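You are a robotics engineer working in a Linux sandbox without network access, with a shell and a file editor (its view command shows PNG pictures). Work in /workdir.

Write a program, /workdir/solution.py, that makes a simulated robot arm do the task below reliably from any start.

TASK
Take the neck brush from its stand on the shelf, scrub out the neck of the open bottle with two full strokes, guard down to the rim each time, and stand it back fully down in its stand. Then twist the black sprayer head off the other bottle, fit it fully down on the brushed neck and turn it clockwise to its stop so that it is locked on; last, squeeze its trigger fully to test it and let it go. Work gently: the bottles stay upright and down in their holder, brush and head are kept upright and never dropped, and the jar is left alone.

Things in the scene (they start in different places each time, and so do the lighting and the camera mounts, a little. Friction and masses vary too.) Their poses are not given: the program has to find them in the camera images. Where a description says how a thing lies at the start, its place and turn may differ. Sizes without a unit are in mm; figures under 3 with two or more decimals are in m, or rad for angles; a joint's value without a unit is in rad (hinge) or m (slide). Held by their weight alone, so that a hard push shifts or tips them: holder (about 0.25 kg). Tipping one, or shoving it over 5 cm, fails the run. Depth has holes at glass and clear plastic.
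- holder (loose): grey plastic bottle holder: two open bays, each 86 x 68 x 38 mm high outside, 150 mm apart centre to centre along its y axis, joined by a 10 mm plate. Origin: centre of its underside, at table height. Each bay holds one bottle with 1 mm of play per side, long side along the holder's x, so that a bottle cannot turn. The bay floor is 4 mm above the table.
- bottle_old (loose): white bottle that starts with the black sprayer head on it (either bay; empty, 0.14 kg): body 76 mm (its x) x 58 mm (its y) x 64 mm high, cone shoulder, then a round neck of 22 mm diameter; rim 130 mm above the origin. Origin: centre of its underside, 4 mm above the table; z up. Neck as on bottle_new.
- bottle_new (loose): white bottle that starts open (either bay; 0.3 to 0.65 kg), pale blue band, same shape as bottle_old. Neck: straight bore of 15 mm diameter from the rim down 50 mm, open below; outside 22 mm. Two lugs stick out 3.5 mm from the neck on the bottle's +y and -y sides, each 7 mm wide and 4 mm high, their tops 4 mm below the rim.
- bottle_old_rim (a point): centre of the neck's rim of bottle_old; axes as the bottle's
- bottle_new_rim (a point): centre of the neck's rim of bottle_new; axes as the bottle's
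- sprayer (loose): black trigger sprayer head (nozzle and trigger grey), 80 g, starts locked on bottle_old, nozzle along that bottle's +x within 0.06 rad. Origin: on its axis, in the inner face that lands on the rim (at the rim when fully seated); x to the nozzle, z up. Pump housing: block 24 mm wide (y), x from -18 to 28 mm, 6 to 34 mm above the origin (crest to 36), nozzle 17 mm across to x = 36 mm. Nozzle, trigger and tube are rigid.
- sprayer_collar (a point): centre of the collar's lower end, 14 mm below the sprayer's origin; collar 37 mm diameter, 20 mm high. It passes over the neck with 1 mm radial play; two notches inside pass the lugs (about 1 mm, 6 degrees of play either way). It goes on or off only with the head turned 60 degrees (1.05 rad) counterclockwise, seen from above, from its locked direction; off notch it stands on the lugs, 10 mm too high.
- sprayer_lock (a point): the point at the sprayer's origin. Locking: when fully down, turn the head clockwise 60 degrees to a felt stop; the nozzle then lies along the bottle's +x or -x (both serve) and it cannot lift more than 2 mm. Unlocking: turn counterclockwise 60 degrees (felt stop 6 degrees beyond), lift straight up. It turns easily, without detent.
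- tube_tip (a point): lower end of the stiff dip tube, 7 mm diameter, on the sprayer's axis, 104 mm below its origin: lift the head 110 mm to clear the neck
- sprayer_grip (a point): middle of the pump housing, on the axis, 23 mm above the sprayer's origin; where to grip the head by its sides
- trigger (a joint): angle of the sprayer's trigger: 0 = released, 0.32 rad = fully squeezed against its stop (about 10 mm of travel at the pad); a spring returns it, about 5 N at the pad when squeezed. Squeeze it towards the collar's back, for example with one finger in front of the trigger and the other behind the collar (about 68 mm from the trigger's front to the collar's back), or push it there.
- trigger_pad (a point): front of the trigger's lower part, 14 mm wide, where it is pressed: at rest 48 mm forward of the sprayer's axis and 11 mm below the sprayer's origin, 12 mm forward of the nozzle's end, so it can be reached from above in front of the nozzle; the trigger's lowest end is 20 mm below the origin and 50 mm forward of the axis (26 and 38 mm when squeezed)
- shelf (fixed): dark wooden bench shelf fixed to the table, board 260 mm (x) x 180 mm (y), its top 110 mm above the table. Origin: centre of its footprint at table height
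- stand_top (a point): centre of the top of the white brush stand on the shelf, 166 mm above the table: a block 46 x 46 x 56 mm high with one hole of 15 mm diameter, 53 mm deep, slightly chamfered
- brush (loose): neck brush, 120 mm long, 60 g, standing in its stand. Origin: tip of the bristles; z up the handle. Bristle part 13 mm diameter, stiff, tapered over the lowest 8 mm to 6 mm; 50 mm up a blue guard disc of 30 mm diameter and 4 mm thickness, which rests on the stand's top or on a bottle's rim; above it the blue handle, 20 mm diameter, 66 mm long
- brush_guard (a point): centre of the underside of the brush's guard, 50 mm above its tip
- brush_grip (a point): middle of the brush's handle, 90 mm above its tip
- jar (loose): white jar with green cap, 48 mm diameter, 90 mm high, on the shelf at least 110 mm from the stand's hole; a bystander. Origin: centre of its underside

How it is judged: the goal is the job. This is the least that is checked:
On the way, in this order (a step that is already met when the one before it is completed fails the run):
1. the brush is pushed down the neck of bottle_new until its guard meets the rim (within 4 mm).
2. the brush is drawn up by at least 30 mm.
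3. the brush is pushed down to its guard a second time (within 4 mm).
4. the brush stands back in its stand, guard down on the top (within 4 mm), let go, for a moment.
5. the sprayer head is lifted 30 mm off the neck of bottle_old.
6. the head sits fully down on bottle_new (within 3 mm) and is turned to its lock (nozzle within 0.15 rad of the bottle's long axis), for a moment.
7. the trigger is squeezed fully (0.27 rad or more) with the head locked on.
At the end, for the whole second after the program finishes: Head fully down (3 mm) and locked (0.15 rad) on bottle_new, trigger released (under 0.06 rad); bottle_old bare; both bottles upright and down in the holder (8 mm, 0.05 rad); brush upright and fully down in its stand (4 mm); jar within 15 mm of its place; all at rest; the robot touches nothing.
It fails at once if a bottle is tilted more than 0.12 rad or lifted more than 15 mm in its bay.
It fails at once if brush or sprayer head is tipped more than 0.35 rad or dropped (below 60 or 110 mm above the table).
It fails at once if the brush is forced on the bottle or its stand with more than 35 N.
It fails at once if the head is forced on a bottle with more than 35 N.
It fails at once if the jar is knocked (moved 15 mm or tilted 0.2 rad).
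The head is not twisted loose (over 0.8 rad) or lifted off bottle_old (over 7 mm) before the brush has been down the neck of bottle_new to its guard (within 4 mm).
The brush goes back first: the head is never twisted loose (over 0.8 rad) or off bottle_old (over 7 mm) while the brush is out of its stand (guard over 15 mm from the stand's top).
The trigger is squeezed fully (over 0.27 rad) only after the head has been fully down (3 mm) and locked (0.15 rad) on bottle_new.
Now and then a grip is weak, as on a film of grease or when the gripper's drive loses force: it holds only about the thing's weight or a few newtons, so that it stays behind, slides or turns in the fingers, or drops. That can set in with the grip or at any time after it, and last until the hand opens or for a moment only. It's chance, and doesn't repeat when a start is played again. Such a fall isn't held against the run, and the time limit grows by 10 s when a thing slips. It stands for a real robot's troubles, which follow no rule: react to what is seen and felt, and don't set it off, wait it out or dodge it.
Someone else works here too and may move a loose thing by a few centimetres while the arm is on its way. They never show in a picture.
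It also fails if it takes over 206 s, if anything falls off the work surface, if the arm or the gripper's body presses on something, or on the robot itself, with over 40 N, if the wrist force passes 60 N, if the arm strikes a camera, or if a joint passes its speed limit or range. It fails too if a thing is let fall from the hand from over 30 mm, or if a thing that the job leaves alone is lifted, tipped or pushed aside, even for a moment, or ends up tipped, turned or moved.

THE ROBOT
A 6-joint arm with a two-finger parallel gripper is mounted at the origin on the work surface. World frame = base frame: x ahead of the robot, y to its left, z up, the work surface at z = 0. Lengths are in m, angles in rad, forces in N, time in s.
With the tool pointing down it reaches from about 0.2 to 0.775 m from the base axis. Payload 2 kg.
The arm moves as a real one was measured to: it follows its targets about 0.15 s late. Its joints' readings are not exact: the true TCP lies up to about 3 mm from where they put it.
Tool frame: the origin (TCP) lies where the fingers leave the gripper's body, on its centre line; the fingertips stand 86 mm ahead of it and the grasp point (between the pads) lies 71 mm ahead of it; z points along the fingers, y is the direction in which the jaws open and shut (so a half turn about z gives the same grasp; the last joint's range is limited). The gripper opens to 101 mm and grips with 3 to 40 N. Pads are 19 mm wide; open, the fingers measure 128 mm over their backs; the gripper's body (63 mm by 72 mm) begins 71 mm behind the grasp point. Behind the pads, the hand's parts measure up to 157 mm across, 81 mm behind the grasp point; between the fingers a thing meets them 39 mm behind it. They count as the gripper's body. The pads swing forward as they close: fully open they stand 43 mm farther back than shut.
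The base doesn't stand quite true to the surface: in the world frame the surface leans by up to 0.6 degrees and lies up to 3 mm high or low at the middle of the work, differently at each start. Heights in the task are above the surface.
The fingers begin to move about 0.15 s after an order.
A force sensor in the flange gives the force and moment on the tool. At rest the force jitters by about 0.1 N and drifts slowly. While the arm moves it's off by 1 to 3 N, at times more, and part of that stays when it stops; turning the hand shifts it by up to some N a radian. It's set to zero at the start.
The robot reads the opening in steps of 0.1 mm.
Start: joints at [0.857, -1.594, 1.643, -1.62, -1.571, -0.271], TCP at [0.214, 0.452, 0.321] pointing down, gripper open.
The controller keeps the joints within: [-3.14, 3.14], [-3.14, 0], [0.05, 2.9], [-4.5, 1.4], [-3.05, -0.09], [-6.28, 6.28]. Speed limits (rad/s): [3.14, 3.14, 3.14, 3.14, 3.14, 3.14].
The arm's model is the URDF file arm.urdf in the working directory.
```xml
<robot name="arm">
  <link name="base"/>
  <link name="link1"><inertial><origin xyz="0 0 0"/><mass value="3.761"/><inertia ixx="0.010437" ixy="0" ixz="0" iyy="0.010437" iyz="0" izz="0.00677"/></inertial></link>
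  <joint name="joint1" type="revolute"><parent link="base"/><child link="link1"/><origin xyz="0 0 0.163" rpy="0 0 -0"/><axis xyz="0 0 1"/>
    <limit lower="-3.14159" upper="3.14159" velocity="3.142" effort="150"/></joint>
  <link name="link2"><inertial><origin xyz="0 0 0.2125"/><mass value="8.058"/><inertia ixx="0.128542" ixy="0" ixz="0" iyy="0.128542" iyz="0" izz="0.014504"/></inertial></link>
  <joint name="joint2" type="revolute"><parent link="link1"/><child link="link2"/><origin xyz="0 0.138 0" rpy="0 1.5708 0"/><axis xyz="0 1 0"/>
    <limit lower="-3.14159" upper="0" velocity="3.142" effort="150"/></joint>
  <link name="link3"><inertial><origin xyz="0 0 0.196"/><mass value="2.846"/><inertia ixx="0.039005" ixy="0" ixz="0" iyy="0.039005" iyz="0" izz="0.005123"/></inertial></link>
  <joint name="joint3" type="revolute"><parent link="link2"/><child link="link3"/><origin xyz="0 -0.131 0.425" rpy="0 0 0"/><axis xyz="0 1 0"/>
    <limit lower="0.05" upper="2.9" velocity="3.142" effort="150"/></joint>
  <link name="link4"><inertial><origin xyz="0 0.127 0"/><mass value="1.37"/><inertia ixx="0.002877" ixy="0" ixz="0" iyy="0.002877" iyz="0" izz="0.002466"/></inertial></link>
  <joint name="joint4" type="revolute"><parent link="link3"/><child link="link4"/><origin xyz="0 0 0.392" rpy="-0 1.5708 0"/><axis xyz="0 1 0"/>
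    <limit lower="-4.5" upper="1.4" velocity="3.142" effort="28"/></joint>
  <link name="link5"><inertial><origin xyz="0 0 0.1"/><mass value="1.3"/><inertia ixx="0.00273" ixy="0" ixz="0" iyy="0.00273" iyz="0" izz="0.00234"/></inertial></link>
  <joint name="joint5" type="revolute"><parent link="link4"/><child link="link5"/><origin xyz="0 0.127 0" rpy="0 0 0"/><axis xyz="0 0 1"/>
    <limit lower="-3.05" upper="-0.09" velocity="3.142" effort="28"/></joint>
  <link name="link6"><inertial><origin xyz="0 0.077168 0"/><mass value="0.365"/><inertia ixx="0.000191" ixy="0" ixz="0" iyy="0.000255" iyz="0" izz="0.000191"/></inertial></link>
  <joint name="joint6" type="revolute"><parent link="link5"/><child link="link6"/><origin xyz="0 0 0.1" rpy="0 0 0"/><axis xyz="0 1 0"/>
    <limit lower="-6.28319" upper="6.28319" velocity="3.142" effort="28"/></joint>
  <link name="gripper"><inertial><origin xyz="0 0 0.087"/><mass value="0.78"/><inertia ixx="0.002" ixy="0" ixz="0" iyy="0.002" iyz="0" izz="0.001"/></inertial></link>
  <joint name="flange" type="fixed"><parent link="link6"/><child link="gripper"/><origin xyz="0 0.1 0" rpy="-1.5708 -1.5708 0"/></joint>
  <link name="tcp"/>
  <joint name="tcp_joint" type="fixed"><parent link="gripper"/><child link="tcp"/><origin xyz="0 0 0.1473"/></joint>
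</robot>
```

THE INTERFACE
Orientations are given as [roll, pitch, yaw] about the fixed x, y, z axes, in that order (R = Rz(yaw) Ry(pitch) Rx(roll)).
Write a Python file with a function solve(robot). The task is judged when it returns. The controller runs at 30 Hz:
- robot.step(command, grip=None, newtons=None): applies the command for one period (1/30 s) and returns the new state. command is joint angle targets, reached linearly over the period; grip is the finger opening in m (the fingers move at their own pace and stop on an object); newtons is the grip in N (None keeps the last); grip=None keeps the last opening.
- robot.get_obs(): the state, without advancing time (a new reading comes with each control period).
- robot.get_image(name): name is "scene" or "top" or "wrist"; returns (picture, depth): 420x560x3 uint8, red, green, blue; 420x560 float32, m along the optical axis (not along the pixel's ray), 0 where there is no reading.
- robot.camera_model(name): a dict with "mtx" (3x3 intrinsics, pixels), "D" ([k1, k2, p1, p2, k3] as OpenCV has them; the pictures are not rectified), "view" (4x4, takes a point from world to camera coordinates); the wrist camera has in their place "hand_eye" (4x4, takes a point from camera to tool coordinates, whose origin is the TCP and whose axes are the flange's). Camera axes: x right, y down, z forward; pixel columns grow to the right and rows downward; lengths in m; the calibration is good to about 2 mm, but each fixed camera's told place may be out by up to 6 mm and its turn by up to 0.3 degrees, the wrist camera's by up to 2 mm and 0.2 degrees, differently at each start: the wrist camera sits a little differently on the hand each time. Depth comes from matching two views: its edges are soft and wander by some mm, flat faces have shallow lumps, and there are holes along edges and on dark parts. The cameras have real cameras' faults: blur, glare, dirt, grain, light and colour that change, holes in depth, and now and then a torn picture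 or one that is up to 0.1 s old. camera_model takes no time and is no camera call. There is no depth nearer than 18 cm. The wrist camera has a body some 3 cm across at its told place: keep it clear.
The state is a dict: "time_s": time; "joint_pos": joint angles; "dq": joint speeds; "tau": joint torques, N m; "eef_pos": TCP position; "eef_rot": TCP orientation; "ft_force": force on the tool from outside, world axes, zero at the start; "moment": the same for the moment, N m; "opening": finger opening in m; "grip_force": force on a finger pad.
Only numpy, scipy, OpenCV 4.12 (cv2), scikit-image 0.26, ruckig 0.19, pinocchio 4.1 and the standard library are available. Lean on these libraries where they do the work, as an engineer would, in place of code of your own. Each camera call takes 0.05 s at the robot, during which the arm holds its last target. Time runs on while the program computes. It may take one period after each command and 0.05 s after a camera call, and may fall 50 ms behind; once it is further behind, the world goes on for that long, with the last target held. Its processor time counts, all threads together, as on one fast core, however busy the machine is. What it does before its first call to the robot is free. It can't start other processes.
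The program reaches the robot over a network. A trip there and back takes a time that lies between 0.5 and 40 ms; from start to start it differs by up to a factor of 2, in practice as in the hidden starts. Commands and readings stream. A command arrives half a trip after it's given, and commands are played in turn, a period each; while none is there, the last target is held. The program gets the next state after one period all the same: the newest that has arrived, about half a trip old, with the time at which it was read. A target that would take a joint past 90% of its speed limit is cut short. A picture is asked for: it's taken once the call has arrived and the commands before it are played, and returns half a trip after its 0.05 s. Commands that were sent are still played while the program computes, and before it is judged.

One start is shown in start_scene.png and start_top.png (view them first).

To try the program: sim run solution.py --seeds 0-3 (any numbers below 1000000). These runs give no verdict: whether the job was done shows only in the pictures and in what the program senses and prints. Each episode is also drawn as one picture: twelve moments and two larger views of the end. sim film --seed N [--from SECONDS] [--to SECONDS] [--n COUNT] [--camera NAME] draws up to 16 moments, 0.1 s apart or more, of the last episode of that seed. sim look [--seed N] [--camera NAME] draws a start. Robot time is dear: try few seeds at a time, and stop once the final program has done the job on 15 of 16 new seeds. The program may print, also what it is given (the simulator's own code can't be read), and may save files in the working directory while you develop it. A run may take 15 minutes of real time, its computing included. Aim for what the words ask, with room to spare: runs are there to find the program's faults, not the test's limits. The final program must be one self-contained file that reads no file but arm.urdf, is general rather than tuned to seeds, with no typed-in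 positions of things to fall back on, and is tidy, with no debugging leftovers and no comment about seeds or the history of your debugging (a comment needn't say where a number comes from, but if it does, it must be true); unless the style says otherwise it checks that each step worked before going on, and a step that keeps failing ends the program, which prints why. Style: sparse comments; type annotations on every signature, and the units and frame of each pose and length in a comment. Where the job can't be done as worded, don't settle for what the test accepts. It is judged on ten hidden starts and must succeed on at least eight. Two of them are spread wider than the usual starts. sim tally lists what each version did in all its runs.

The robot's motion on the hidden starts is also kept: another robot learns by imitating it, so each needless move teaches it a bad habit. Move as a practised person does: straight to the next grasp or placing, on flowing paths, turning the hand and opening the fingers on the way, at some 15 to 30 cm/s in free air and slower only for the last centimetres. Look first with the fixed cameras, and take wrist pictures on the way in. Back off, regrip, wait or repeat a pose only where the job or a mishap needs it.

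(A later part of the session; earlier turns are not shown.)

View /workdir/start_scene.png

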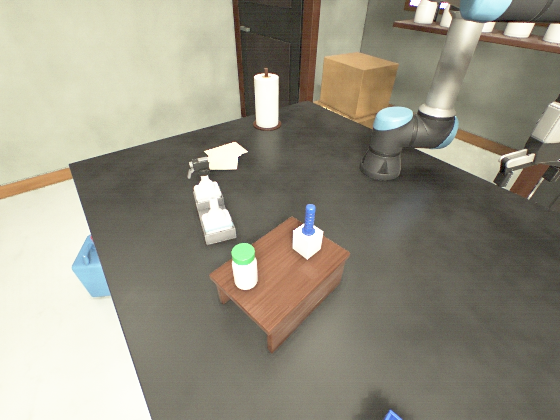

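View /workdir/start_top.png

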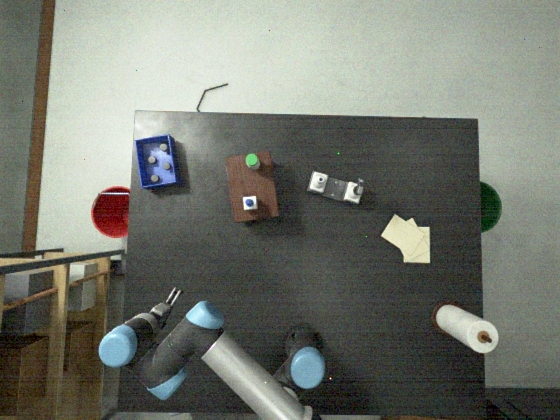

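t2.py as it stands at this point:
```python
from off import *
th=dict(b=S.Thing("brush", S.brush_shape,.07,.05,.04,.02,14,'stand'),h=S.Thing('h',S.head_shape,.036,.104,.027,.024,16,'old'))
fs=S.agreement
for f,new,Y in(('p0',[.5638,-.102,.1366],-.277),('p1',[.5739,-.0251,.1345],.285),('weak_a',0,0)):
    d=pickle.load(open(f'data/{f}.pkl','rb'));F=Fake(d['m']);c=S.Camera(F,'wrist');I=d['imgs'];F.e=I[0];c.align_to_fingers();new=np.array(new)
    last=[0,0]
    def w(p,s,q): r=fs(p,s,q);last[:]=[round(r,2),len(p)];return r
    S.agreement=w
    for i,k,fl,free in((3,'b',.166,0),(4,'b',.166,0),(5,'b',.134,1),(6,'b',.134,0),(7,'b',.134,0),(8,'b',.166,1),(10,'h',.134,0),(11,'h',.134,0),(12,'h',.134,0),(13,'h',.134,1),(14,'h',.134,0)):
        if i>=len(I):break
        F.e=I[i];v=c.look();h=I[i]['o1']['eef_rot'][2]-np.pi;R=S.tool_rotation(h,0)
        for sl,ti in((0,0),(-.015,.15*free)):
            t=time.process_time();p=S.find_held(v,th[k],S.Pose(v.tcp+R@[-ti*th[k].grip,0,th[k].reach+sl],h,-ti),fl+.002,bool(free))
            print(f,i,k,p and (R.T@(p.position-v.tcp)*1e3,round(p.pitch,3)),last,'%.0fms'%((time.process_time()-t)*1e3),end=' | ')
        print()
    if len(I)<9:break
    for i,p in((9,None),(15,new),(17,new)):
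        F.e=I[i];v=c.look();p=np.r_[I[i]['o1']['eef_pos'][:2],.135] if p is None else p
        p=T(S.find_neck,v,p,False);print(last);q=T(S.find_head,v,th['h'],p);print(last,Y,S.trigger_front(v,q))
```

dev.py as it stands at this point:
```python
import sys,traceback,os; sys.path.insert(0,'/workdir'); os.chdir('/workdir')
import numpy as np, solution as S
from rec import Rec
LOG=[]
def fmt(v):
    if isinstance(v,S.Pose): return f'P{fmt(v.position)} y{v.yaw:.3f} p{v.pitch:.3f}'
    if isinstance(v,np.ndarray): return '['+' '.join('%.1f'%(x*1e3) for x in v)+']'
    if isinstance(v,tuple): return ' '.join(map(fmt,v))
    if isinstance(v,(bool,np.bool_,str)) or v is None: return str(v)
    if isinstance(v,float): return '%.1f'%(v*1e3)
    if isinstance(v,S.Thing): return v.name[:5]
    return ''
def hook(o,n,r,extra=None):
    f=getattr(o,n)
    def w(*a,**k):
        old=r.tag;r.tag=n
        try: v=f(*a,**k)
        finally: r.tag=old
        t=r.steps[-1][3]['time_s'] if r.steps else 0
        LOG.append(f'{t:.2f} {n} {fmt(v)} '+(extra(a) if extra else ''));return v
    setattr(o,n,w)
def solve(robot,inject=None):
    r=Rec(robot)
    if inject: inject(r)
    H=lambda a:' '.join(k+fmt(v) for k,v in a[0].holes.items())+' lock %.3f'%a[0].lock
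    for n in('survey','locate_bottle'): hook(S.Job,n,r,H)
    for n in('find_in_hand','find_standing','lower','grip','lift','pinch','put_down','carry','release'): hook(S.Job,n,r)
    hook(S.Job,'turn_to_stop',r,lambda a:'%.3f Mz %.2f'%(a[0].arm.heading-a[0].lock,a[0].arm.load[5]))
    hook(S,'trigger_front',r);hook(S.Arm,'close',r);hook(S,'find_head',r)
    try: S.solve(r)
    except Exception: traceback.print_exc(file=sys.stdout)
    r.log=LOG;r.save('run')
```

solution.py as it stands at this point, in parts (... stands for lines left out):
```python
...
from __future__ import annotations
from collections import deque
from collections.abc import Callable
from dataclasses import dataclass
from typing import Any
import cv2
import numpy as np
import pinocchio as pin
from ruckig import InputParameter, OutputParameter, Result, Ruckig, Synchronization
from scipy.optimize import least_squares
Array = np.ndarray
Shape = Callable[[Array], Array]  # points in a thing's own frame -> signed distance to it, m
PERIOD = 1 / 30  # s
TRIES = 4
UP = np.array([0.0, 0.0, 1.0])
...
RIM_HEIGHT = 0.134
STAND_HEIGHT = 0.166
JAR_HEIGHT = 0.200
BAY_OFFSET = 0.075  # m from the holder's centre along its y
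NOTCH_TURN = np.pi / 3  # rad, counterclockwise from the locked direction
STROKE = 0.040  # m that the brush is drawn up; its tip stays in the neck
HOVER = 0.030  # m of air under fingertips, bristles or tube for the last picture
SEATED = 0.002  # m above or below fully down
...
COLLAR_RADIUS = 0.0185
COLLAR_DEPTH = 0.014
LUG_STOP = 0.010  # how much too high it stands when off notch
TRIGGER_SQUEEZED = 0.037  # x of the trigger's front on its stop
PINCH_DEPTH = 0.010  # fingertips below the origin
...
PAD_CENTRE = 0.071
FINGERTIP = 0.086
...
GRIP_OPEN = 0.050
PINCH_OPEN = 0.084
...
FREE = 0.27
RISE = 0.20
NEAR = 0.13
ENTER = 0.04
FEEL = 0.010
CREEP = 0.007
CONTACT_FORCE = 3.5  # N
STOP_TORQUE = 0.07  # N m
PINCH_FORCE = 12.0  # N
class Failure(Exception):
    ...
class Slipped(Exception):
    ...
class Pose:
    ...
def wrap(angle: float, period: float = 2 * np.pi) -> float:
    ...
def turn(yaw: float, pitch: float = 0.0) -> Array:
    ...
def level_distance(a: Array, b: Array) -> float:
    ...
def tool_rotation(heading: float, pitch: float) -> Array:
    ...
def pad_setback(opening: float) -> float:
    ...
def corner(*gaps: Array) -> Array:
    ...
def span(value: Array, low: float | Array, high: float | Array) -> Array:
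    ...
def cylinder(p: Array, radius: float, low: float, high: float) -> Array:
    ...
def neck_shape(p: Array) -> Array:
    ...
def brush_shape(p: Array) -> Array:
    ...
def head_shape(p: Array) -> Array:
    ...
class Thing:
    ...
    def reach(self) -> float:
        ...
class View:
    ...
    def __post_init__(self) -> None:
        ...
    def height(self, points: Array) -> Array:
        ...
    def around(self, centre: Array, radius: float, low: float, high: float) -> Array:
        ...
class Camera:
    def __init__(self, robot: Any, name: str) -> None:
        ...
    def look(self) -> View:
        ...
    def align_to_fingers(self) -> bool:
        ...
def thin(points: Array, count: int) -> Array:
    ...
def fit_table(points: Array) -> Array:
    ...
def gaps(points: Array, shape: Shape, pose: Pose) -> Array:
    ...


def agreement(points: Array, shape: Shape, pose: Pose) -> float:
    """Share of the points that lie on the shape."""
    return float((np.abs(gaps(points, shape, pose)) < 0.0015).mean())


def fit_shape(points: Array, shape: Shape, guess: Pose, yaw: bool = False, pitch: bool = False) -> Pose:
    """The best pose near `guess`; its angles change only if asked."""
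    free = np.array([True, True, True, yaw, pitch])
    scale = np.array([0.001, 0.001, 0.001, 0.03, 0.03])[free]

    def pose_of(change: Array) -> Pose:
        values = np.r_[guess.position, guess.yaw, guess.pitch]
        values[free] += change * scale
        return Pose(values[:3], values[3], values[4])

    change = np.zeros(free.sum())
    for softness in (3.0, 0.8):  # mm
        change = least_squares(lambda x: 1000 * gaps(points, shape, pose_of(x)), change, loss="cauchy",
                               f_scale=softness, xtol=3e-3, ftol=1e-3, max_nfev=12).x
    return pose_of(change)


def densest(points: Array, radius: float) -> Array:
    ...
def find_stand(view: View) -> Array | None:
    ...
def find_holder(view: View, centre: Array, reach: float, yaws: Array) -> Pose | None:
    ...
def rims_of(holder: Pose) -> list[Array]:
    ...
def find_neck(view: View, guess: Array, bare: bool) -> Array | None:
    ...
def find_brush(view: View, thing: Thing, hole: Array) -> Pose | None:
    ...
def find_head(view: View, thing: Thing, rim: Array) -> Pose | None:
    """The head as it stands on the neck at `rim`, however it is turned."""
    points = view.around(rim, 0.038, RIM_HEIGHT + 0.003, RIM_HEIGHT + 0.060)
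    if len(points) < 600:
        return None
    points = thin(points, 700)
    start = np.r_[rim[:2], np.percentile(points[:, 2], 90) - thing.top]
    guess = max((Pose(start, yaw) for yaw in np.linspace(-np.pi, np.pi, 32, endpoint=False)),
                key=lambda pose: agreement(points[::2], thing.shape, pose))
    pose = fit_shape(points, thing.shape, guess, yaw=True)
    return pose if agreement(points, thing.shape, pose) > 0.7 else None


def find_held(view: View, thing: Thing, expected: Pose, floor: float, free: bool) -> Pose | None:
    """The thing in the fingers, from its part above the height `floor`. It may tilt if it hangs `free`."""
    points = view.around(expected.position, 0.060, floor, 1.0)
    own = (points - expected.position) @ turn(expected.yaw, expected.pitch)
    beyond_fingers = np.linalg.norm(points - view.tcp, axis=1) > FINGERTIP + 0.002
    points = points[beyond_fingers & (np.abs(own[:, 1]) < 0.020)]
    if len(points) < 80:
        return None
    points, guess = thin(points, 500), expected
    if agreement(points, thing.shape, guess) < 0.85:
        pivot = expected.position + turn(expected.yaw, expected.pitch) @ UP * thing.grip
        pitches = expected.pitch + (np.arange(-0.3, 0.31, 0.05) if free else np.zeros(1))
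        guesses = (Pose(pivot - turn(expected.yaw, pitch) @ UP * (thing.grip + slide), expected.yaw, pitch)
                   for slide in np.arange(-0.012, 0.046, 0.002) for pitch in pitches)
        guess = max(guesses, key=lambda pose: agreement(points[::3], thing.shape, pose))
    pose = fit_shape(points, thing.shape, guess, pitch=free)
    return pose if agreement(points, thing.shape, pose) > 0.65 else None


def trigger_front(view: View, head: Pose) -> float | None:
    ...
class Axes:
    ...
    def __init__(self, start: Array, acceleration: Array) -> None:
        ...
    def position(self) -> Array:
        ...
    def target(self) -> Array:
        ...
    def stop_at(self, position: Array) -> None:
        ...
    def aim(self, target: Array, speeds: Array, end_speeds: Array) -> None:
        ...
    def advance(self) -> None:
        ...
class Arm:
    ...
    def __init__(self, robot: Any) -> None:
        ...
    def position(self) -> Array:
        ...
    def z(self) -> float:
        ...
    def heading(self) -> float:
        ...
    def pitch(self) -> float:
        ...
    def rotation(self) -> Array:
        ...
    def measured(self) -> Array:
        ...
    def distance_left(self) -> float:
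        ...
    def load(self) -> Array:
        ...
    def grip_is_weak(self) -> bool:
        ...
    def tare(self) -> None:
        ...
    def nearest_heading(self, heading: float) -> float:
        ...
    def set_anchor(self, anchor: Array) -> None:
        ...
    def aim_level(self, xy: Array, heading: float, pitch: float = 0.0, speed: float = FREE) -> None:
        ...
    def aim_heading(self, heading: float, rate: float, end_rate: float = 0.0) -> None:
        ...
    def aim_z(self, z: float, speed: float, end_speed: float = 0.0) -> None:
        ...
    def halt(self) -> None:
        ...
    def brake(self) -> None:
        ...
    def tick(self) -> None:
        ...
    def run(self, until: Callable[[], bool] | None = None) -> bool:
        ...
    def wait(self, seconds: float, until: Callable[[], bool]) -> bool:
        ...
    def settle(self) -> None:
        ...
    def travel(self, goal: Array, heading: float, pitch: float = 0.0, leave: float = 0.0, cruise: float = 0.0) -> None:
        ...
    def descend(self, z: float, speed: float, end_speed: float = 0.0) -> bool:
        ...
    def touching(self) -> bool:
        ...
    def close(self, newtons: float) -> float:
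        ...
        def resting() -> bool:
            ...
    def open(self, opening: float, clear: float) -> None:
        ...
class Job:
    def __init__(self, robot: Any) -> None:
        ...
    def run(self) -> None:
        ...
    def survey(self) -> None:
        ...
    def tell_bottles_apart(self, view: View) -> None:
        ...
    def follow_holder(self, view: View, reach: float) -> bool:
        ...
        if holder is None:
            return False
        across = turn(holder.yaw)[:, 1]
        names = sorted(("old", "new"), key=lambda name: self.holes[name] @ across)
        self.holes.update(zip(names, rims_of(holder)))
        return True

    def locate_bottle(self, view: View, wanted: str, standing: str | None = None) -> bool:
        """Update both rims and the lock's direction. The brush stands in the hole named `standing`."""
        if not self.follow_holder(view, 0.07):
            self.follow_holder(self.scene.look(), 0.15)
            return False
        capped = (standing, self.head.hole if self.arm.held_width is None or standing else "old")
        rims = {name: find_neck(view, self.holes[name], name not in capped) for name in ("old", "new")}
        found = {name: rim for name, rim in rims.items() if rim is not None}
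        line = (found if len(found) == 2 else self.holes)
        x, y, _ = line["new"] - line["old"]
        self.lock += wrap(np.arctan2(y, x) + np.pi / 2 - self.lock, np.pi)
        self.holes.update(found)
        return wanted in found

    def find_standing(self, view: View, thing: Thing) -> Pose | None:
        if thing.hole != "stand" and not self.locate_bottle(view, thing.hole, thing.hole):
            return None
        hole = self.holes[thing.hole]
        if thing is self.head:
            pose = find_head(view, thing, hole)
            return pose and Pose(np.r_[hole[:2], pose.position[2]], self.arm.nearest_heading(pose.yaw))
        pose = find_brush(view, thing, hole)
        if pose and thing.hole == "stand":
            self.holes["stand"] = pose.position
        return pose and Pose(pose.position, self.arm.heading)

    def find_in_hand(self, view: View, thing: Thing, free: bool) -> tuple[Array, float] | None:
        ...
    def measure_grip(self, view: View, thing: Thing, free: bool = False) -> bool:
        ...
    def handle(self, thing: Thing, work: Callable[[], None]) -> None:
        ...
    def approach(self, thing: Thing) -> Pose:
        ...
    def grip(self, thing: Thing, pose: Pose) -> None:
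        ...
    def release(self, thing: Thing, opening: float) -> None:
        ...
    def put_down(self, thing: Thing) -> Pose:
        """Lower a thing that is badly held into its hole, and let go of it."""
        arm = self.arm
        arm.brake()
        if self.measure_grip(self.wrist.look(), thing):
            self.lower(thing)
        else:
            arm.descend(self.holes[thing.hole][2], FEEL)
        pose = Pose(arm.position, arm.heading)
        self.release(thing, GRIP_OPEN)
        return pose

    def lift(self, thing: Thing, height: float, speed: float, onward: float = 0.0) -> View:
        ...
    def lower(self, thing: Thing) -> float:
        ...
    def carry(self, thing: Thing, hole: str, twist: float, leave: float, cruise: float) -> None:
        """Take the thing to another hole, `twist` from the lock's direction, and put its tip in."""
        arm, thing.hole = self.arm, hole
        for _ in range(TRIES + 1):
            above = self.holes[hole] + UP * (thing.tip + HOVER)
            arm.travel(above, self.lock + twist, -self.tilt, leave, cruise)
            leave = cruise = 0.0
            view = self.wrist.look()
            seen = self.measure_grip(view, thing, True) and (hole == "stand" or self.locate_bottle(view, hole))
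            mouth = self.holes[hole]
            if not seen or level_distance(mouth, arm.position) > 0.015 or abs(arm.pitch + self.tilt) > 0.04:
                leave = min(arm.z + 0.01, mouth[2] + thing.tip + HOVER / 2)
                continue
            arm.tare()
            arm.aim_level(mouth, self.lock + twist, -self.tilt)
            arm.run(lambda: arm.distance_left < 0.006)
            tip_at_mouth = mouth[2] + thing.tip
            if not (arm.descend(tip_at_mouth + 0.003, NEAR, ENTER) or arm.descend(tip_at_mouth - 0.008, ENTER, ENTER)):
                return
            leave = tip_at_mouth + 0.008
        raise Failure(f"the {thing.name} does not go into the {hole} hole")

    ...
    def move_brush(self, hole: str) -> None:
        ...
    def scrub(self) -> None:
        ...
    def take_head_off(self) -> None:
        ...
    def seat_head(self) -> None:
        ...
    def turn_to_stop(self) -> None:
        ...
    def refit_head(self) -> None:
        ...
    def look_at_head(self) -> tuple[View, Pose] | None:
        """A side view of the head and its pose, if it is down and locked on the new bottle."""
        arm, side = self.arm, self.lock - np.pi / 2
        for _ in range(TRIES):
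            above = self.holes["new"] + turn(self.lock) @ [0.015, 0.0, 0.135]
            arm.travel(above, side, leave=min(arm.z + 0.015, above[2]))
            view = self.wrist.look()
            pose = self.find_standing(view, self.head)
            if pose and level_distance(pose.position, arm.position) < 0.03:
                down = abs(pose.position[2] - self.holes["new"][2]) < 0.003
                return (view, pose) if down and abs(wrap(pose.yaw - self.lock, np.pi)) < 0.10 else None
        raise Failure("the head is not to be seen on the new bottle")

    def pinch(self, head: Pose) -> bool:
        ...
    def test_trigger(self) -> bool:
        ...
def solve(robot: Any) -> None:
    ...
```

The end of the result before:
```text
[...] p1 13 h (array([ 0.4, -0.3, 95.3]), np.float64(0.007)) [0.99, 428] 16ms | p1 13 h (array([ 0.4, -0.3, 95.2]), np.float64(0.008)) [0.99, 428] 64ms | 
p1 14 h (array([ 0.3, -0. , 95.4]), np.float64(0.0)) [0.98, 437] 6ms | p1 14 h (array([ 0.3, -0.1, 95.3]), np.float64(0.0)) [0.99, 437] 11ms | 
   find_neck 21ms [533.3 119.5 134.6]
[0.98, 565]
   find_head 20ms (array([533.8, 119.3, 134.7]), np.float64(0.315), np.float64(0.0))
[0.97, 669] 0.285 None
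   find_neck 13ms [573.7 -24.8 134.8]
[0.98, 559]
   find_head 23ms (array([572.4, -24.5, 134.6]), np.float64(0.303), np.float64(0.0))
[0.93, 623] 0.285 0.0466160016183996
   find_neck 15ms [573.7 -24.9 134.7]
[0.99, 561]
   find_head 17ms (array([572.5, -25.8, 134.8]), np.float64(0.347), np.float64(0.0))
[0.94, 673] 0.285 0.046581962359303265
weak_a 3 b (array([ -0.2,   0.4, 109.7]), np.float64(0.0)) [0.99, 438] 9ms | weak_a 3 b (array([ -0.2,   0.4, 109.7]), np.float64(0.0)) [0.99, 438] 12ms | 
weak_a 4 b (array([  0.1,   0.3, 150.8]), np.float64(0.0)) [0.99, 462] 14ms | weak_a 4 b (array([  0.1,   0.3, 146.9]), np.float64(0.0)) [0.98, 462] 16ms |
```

```bash
cd /workdir; python3 - <<'E'
s=open('solution.py').read()
def R(a,b):
    global s
    assert s.count(a)==1,a
    s=s.replace(a,b)
R('''    points, guess = thin(points, 500), expected
    if agreement(points, thing.shape, guess) < 0.85:
        pivot = expected.position + turn(expected.yaw, expected.pitch) @ UP * thing.grip
        pitches = expected.pitch + (np.arange(-0.3, 0.31, 0.05) if free else np.zeros(1))
        guesses = (Pose(pivot - turn(expected.yaw, pitch) @ UP * (thing.grip + slide), expected.yaw, pitch)
                   for slide in np.arange(-0.012, 0.046, 0.002) for pitch in pitches)
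        guess = max(guesses, key=lambda pose: agreement(points[::3], thing.shape, pose))
    pose = fit_shape(points, thing.shape, guess, pitch=free)
    return pose if agreement(points, thing.shape, pose) > 0.65 else None
''','''    points = thin(points, 500)
    pivot = expected.position + turn(expected.yaw, expected.pitch) @ UP * thing.grip
    for tilts in ([0.0], np.linspace(-0.3, 0.3, 13))[:1 + free]:
        guesses = [Pose(pivot - turn(expected.yaw, pitch) @ UP * (thing.grip + slide), expected.yaw, pitch)
                   for slide in np.arange(-0.012, 0.046, 0.002) for pitch in np.add(expected.pitch, tilts)]
        pose = fit_shape(points, thing.shape, closest(points[::2], thing.shape, guesses), pitch=free)
        if agreement(points, thing.shape, pose) > 0.85:
            return pose
    return None
''')
R('''def fit_shape(''','''def closest(points: Array, shape: Shape, poses: list[Pose]) -> Pose:
    return min(poses, key=lambda pose: np.minimum(np.abs(gaps(points, shape, pose)), 0.003).mean())


def fit_shape(''')
R('''    guess = max((Pose(start, yaw) for yaw in np.linspace(-np.pi, np.pi, 32, endpoint=False)),
                key=lambda pose: agreement(points[::2], thing.shape, pose))
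    pose = fit_shape(points, thing.shape, guess, yaw=True)
''','''    guesses = [Pose(start, yaw) for yaw in np.linspace(-np.pi, np.pi, 32, endpoint=False)]
    pose = fit_shape(points, thing.shape, closest(points[::2], thing.shape, guesses), yaw=True)
''')
R('''wanted: str, standing: str | None = None) -> bool:
        """Update both rims and the lock's direction. The brush stands in the hole named `standing`."""''','''wanted: str, bare: bool) -> bool:
        """Update both rims and the lock's direction; returns whether the wanted rim was seen."""''')
R('''        capped = (standing, self.head.hole if self.arm.held_width is None or standing else "old")
        rims = {name: find_neck(view, self.holes[name], name not in capped) for name in ("old", "new")}
''','''        rims = {name: find_neck(view, self.holes[name], bare and name == wanted) for name in ("old", "new")}
''')
R("line = (found if len(found) == 2 else self.holes)","line = found if len(found) == 2 else self.holes")
R("self.locate_bottle(view, thing.hole, thing.hole)","self.locate_bottle(view, thing.hole, False)")
R('''hole == "stand" or self.locate_bottle(view, hole))''','''hole == "stand" or self.locate_bottle(view, hole, True))''')
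R('''        if self.measure_grip(self.wrist.look(), thing):
            self.lower(thing)
        else:
            arm.descend(self.holes[thing.hole][2], FEEL)
''','''        if not self.measure_grip(self.wrist.look(), thing):
            arm.descend(self.holes[thing.hole][2], FEEL)
        elif arm.z > self.holes[thing.hole][2] + SEATED:
            self.lower(thing)
''')
R('''                return (view, pose) if down and abs(wrap(pose.yaw - self.lock, np.pi)) < 0.10 else None''','''                locked = down and abs(wrap(pose.yaw - self.lock)) < 0.11
                return (view, Pose(pose.position, self.lock)) if locked else None''')
open('solution.py','w').write(s)
E
export OMP_NUM_THREADS=1 OPENBLAS_NUM_THREADS=1; python3 t2.py | grep ' h '; sim run dev.py --seeds 2-5; tail -n 100 data/log_*
```

```text
p0 10 h (array([-0.4, -0.1, 95. ]), np.float64(0.0)) [0.98, 286] 17ms | p0 10 h (array([-0.4, -0.1, 95. ]), np.float64(0.0)) [0.98, 286] 12ms | 
p0 11 h (array([ 0. ,  0.1, 95.1]), np.float64(0.0)) [0.98, 391] 15ms | p0 11 h (array([ 0. ,  0.1, 95.1]), np.float64(0.0)) [0.98, 391] 13ms | 
p0 12 h (array([ 0.1, -0.1, 95.9]), np.float64(0.0)) [0.96, 336] 14ms | p0 12 h (array([ 0.1, -0.1, 95.9]), np.float64(0.0)) [0.96, 336] 13ms | 
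p0 13 h (array([ 0.2, -0.2, 95.6]), np.float64(0.006)) [0.99, 346] 17ms | p0 13 h (array([ 0.2, -0.2, 95.5]), np.float64(0.006)) [0.99, 346] 22ms | 
p0 14 h (array([ 0.2, -0.3, 95.3]), np.float64(0.0)) [0.98, 487] 21ms | p0 14 h (array([ 0.2, -0.3, 95.1]), np.float64(0.0)) [0.98, 487] 18ms | 
p1 10 h (array([-0.2, -0.3, 95.5]), np.float64(0.0)) [0.98, 433] 14ms | p1 10 h (array([-0.2, -0.3, 95.5]), np.float64(0.0)) [0.98, 433] 13ms | 
p1 11 h (array([ 0.1,  0. , 95.5]), np.float64(0.0)) [0.99, 371] 11ms | p1 11 h (array([ 0.1,  0. , 95.4]), np.float64(0.0)) [0.99, 371] 12ms | 
p1 12 h (array([ 0.4, -0.1, 95.7]), np.float64(0.0)) [0.98, 402] 13ms | p1 12 h (array([ 0.4, -0.1, 95.7]), np.float64(0.0)) [0.98, 402] 13ms | 
p1 13 h (array([ 0.4, -0.3, 95.1]), np.float64(0.008)) [0.99, 428] 16ms | p1 13 h (array([ 0.4, -0.3, 95.1]), np.float64(0.008)) [0.99, 428] 20ms | 
p1 14 h (array([ 0.3, -0. , 95.4]), np.float64(0.0)) [0.98, 437] 12ms | p1 14 h (array([ 0.3, -0.1, 95.3]), np.float64(0.0)) [0.99, 437] 13ms | 
seed 2: ran (37.64 s, 0.28 s of it while the program computed)
  peaks (forces smoothed over 0.04 s; joint_speed as a share of its limit): {'wrist_N': 9.81, 'joint_speed': 0.55}
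  printed:
    The sprayer head slipped: it stayed behind
    The sprayer head slipped: it stayed behind
    The sprayer head slipped: it stayed behind
    The sprayer head slipped: it stayed behind
    The sprayer head slipped: it stayed behind
    The sprayer head slipped: it stayed behind
    Stopped: the sprayer head keeps slipping
    saved 4940
seed 3: ran (50.42 s, 0.56 s of it while the program computed)
  peaks (forces smoothed over 0.04 s; joint_speed as a share of its limit): {'wrist_N': 8.79, 'joint_speed': 0.61}
  printed:
    Stopped: the head does not stay locked on the new bottle
    saved 2500
seed 4: ran (38.49 s, 0.26 s of it while the program computed)
  peaks (forces smoothed over 0.04 s; joint_speed as a share of its limit): {'wrist_N': 7.59, 'joint_speed': 0.55}
  printed:
    The brush slipped: the grip is weak
    Done: neck scrubbed, head locked on the new bottle, trigger tested.
    saved 0269
seed 5: ran (49.82 s, 0.5 s of it while the program computed)
  peaks (forces smoothed over 0.04 s; joint_speed as a share of its limit): {'wrist_N': 10.31, 'joint_speed': 0.61}
  printed:
    Stopped: the head does not stay locked on the new bottle
    saved 5411
seed 2 drawn, picture: /workdir/pics/film_17_2.png
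seed 3 drawn, picture: /workdir/pics/film_17_3.png
seed 4 drawn, picture: /workdir/pics/film_17_4.png
seed 5 drawn, picture: /workdir/pics/film_17_5.png
4 run
==> data/log_0269.txt <==
0.00 survey None stand[457.1 457.0 166.0] old[582.6 -180.4 134.0] new[621.4 -35.6 134.0] lock -0.262
2.01 find_standing P[456.9 458.7 168.8] y-0.262 p0.000 
3.38 close 19.4 
3.38 grip None 
4.55 find_in_hand [-0.0 0.1 114.7] 0.0 
4.85 release None 
4.85 put_down P[456.9 458.8 168.4] y-0.262 p0.000 
5.65 close 19.4 
5.65 grip None 
6.25 find_in_hand [0.2 -0.4 109.2] 0.0 
6.25 lift  
9.15 find_in_hand [0.4 0.0 109.3] 16.0 
9.15 locate_bottle True stand[456.9 458.7 168.8] old[591.7 -179.0 136.3] new[626.7 -33.6 136.7] lock -0.236
10.01 carry None 
10.94 lower -0.2 
11.54 find_in_hand [0.2 -0.1 109.1] 0.0 
11.54 lift  
12.62 lower -0.2 
13.22 find_in_hand [0.2 -0.1 109.2] 0.0 
13.22 lift  
16.12 find_in_hand [0.4 -0.3 109.4] 16.5 
16.92 carry None 
17.88 lower -0.3 
18.12 release None 
21.92 locate_bottle True stand[456.9 458.7 168.8] old[590.2 -179.3 137.3] new[625.3 -33.8 137.5] lock -0.237
21.92 find_head P[590.7 -179.4 137.0] y-0.188 p0.000 
21.92 find_standing P[590.2 -179.3 137.0] y-0.188 p0.000 
23.17 close 23.8 
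23.17 grip None 
24.73 find_in_hand [-0.5 -0.1 95.7] 0.0 
24.73 lift  
25.53 find_in_hand [-0.4 -0.1 95.6] 0.0 
25.53 lift  
26.88 find_in_hand [-0.4 -0.0 95.6] 3.3 
26.88 locate_bottle True stand[456.9 458.7 168.8] old[598.5 -180.4 134.0] new[626.3 -32.7 136.8] lock -0.177
27.68 carry None 
29.94 lower 0.2 
32.08 turn_to_stop None -0.087 Mz 0.01
32.31 release None 
34.08 locate_bottle True stand[456.9 458.7 168.8] old[590.3 -179.5 135.3] new[625.4 -34.2 137.0] lock -0.237
34.08 find_head P[624.6 -32.9 136.6] y-0.220 p0.000 
34.08 find_standing P[625.4 -34.2 136.6] y-0.220 p0.000 
35.76 close 55.6 
35.76 trigger_front 35.9 
36.16 pinch True 
37.06 locate_bottle True stand[456.9 458.7 168.8] old[590.9 -180.4 136.2] new[625.0 -34.1 137.2] lock -0.229
37.06 find_head P[623.7 -33.7 136.9] y-0.187 p0.000 
37.06 find_standing P[625.0 -34.1 136.9] y-0.187 p0.000 
37.06 trigger_front 45.2 

==> data/log_2500.txt <==
0.00 survey None stand[446.1 285.6 166.0] old[546.0 -9.0 134.0] new[546.0 -159.0 134.0] lock 0.000
2.23 find_standing P[440.5 291.6 165.1] y-0.000 p0.000 
3.72 close 19.4 
3.72 grip None 
4.32 find_in_hand [-0.3 0.3 109.9] 0.0 
4.32 lift  
7.03 find_in_hand [-0.4 0.6 109.8] -9.4 
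7.03 locate_bottle True stand[440.5 291.6 165.1] old[538.1 -3.9 133.8] new[547.9 -152.8 133.1] lock 0.065
7.89 carry None 
8.89 lower -0.5 
9.49 find_in_hand [-0.2 0.5 109.9] 0.0 
9.49 lift  
10.60 lower -0.4 
11.20 find_in_hand [-0.3 0.4 109.8] 0.0 
11.20 lift  
13.88 find_in_hand [-0.3 0.2 109.9] -5.7 
14.68 carry None 
15.65 lower -0.3 
15.88 release None 
18.42 locate_bottle True stand[440.5 291.6 165.1] old[539.7 -3.3 133.5] new[549.2 -152.5 132.3] lock 0.063
18.42 find_head P[539.6 -3.5 133.0] y0.094 p0.000 
18.42 find_standing P[539.7 -3.3 133.0] y0.094 p0.000 
19.68 close 23.5 
19.68 grip None 
21.24 find_in_hand [0.0 0.0 96.0] 0.0 
21.24 lift  
22.06 find_in_hand [-0.2 -0.1 95.9] 0.0 
22.06 lift  
23.40 find_in_hand [1.0 0.0 99.5] 53.9 
23.40 locate_bottle True stand[440.5 291.6 165.1] old[537.9 -4.5 133.5] new[547.6 -153.5 133.2] lock 0.065
24.10 find_in_hand [1.1 -0.1 99.0] 55.7 
24.10 locate_bottle True stand[440.5 291.6 165.1] old[537.8 -3.8 133.6] new[547.7 -153.2 133.4] lock 0.067
24.96 carry None 
27.29 lower -0.2 
29.43 turn_to_stop None -0.086 Mz 0.08
29.66 release None 
31.43 locate_bottle True stand[440.5 291.6 165.1] old[612.9 -5.8 134.0] new[548.7 -152.4 133.6] lock -0.413
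31.43 find_head P[547.8 -152.0 132.8] y0.017 p0.000 
31.43 find_standing P[548.7 -152.4 132.8] y0.017 p0.000 
32.73 locate_bottle True stand[440.5 291.6 165.1] old[536.9 -3.7 134.5] new[547.9 -152.8 133.3] lock 0.074
32.73 find_head P[547.6 -152.7 132.7] y0.038 p0.000 
32.73 find_standing P[547.9 -152.8 132.7] y0.038 p0.000 
34.56 close 23.7 
34.56 grip None 
35.23 turn_to_stop None -0.066 Mz 0.07
35.46 release None 
37.26 locate_bottle True stand[440.5 291.6 165.1] old[591.6 -2.3 134.0] new[548.7 -152.5 133.6] lock -0.286
37.26 find_head P[547.5 -152.1 132.7] y0.032 p0.000 
37.26 find_standing P[548.7 -152.5 132.7] y0.032 p0.000 
38.67 locate_bottle True stand[440.5 291.6 165.1] old[537.1 -3.8 134.5] new[547.7 -152.9 133.3] lock 0.071
38.67 find_head P[547.6 -152.6 132.8] y0.048 p0.000 
38.67 find_standing P[547.7 -152.9 132.8] y0.048 p0.000 
40.40 close 23.7 
40.40 grip None 
41.07 turn_to_stop None -0.066 Mz 0.08
41.30 release None 
43.10 locate_bottle True stand[440.5 291.6 165.1] old[608.3 -5.5 134.0] new[548.8 -152.6 133.6] lock -0.409
43.10 find_head P[547.8 -152.0 132.7] y0.031 p0.000 
43.10 find_standing P[548.8 -152.6 132.7] y0.031 p0.000 
44.41 locate_bottle True stand[440.5 291.6 165.1] old[536.5 -4.0 134.4] new[547.8 -152.8 133.3] lock 0.075
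44.41 find_head P[547.4 -152.5 132.8] y0.039 p0.000 
44.41 find_standing P[547.8 -152.8 132.8] y0.039 p0.000 
46.25 close 23.7 
46.25 grip None 
46.92 turn_to_stop None -0.066 Mz 0.07
47.15 release None 
48.95 locate_bottle True stand[440.5 291.6 165.1] old[599.5 -3.8 134.0] new[548.7 -152.4 133.6] lock -0.345
48.95 find_head P[547.6 -152.0 132.8] y0.025 p0.000 
48.95 find_standing P[548.7 -152.4 132.8] y0.025 p0.000 

==> data/log_4940.txt <==
0.00 survey None stand[550.3 302.2 166.0] old[549.4 32.4 134.0] new[510.6 -112.4 134.0] lock -0.262
2.26 find_standing P[544.9 308.1 167.8] y-0.262 p0.000 
3.69 close 19.4 
3.69 grip None 
4.29 find_in_hand [0.1 0.2 109.4] 0.0 
4.29 lift  
6.83 find_in_hand [0.3 0.4 109.4] -0.0 
6.83 locate_bottle True stand[544.9 308.1 167.8] old[542.1 34.3 135.1] new[507.6 -110.5 133.0] lock -0.234
7.68 carry None 
8.65 lower -0.2 
9.25 find_in_hand [-0.0 0.5 109.4] 0.0 
9.25 lift  
10.32 lower -0.2 
10.92 find_in_hand [0.3 0.3 109.4] 0.0 
10.92 lift  
13.48 find_in_hand [0.0 0.4 109.4] 4.6 
14.28 carry None 
15.18 lower 0.1 
15.42 release None 
17.82 locate_bottle True stand[544.9 308.1 167.8] old[543.3 34.7 133.6] new[509.2 -110.7 132.3] lock -0.230
17.82 find_head P[543.5 34.1 133.7] y-0.202 p0.000 
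17.82 find_standing P[543.3 34.7 133.7] y-0.202 p0.000 
19.11 close 23.5 
19.11 grip None 
20.64 find_in_hand [-0.1 0.1 96.1] 0.0 
20.64 lift  
21.41 find_in_hand None 
21.41 find_in_hand None 
22.31 find_in_hand None 
30.44 release None 
30.44 put_down P[543.3 34.7 172.6] y0.817 p0.000 
30.98 close 21.3 
30.98 grip None 
31.01 find_in_hand None 
31.01 find_in_hand None 
31.18 find_in_hand None 
31.74 release None 
31.74 put_down P[543.3 34.7 172.2] y0.817 p0.000 
32.27 close 21.8 
32.27 grip None 
32.34 find_in_hand None 
32.34 find_in_hand None 
32.50 find_in_hand None 
33.03 release None 
33.03 put_down P[543.3 34.7 172.0] y0.817 p0.000 
33.53 close 21.9 
33.53 grip None 
33.57 find_in_hand None 
33.57 find_in_hand None 
33.73 find_in_hand None 
34.30 release None 
34.30 put_down P[543.3 34.7 171.5] y0.817 p0.000 
34.80 close 22.2 
34.80 grip None 
34.87 find_in_hand None 
34.87 find_in_hand None 
35.03 find_in_hand None 
35.60 release None 
35.60 put_down P[543.3 34.7 171.1] y0.817 p0.000 
36.10 close 22.3 
36.10 grip None 
36.13 find_in_hand None 
36.13 find_in_hand None 

==> data/log_5411.txt <==
0.00 survey None stand[404.1 286.3 166.0] old[487.8 -37.6 134.0] new[468.2 -186.4 134.0] lock -0.131
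2.12 find_standing P[401.4 287.9 166.8] y-0.131 p0.000 
3.53 close 19.4 
3.53 grip None 
4.13 find_in_hand [-0.1 0.3 109.4] 0.0 
4.13 lift  
6.91 find_in_hand [0.2 0.5 109.5] 8.4 
6.91 locate_bottle True stand[401.4 287.9 166.8] old[489.8 -36.6 133.0] new[472.2 -185.0 130.7] lock -0.117
7.81 carry None 
8.71 lower 0.1 
9.31 find_in_hand [0.1 0.1 109.5] 0.0 
9.31 lift  
10.35 lower 0.1 
10.95 find_in_hand [0.0 0.4 109.5] 0.0 
10.95 lift  
13.77 find_in_hand [0.2 0.5 109.6] 6.0 
14.57 carry None 
15.51 lower -0.1 
15.74 release None 
18.38 locate_bottle True stand[401.4 287.9 166.8] old[490.3 -36.9 132.0] new[473.4 -186.0 129.9] lock -0.113
18.38 find_head P[491.1 -37.3 131.8] y-0.056 p0.000 
18.38 find_standing P[490.3 -36.9 131.8] y-0.056 p0.000 
19.69 close 23.5 
19.69 grip None 
21.26 find_in_hand [-0.7 0.3 95.3] 0.0 
21.26 lift  
22.07 find_in_hand [-0.8 0.5 95.6] 0.0 
22.07 lift  
23.44 find_in_hand [-0.9 0.4 95.8] 14.1 
23.44 locate_bottle True stand[401.4 287.9 166.8] old[486.3 -36.9 134.0] new[471.3 -185.6 130.7] lock -0.113
24.30 carry None 
26.60 lower 0.0 
28.67 turn_to_stop None -0.076 Mz 0.09
28.90 release None 
30.67 locate_bottle True stand[401.4 287.9 166.8] old[549.0 -50.7 134.0] new[471.4 -186.5 131.5] lock -0.533
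30.67 find_head P[470.4 -185.5 130.7] y-0.152 p0.000 
30.67 find_standing P[471.4 -186.5 130.7] y-0.152 p0.000 
32.09 locate_bottle True stand[401.4 287.9 166.8] old[488.5 -36.6 133.3] new[470.9 -185.7 131.0] lock -0.117
32.09 find_head P[471.0 -185.9 130.7] y-0.138 p0.000 
32.09 find_standing P[470.9 -185.7 130.7] y-0.138 p0.000 
33.86 close 23.5 
33.86 grip None 
34.49 turn_to_stop None -0.061 Mz 0.09
34.73 release None 
36.52 locate_bottle True stand[401.4 287.9 166.8] old[550.1 -50.7 134.0] new[471.5 -186.3 131.3] lock -0.537
36.52 find_head P[470.8 -185.7 130.7] y-0.155 p0.000 
36.52 find_standing P[471.5 -186.3 130.7] y-0.155 p0.000 
37.90 locate_bottle True stand[401.4 287.9 166.8] old[488.5 -36.7 133.2] new[471.1 -185.8 131.4] lock -0.116
37.90 find_head P[471.1 -185.8 130.7] y-0.141 p0.000 
37.90 find_standing P[471.1 -185.8 130.7] y-0.141 p0.000 
39.64 close 23.7 
39.64 grip None 
40.27 turn_to_stop None -0.061 Mz 0.08
40.51 release None 
42.31 locate_bottle True stand[401.4 287.9 166.8] old[550.1 -50.8 134.0] new[471.5 -186.1 131.3] lock -0.536
42.31 find_head P[471.2 -185.5 130.6] y-0.165 p0.000 
42.31 find_standing P[471.5 -186.1 130.6] y-0.165 p0.000 
43.68 locate_bottle True stand[401.4 287.9 166.8] old[488.3 -36.7 132.9] new[471.1 -185.6 131.1] lock -0.115
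43.68 find_head P[471.2 -185.6 130.7] y-0.150 p0.000 
43.68 find_standing P[471.1 -185.6 130.7] y-0.150 p0.000 
45.48 close 23.8 
45.48 grip None 
46.31 turn_to_stop None -0.089 Mz 0.08
46.54 release None 
48.31 locate_bottle True stand[401.4 287.9 166.8] old[549.9 -50.6 134.0] new[471.5 -186.0 131.4] lock -0.535
48.31 find_head P[471.4 -185.6 130.6] y-0.165 p0.000 
48.31 find_standing P[471.5 -186.0 130.6] y-0.165 p0.000
```

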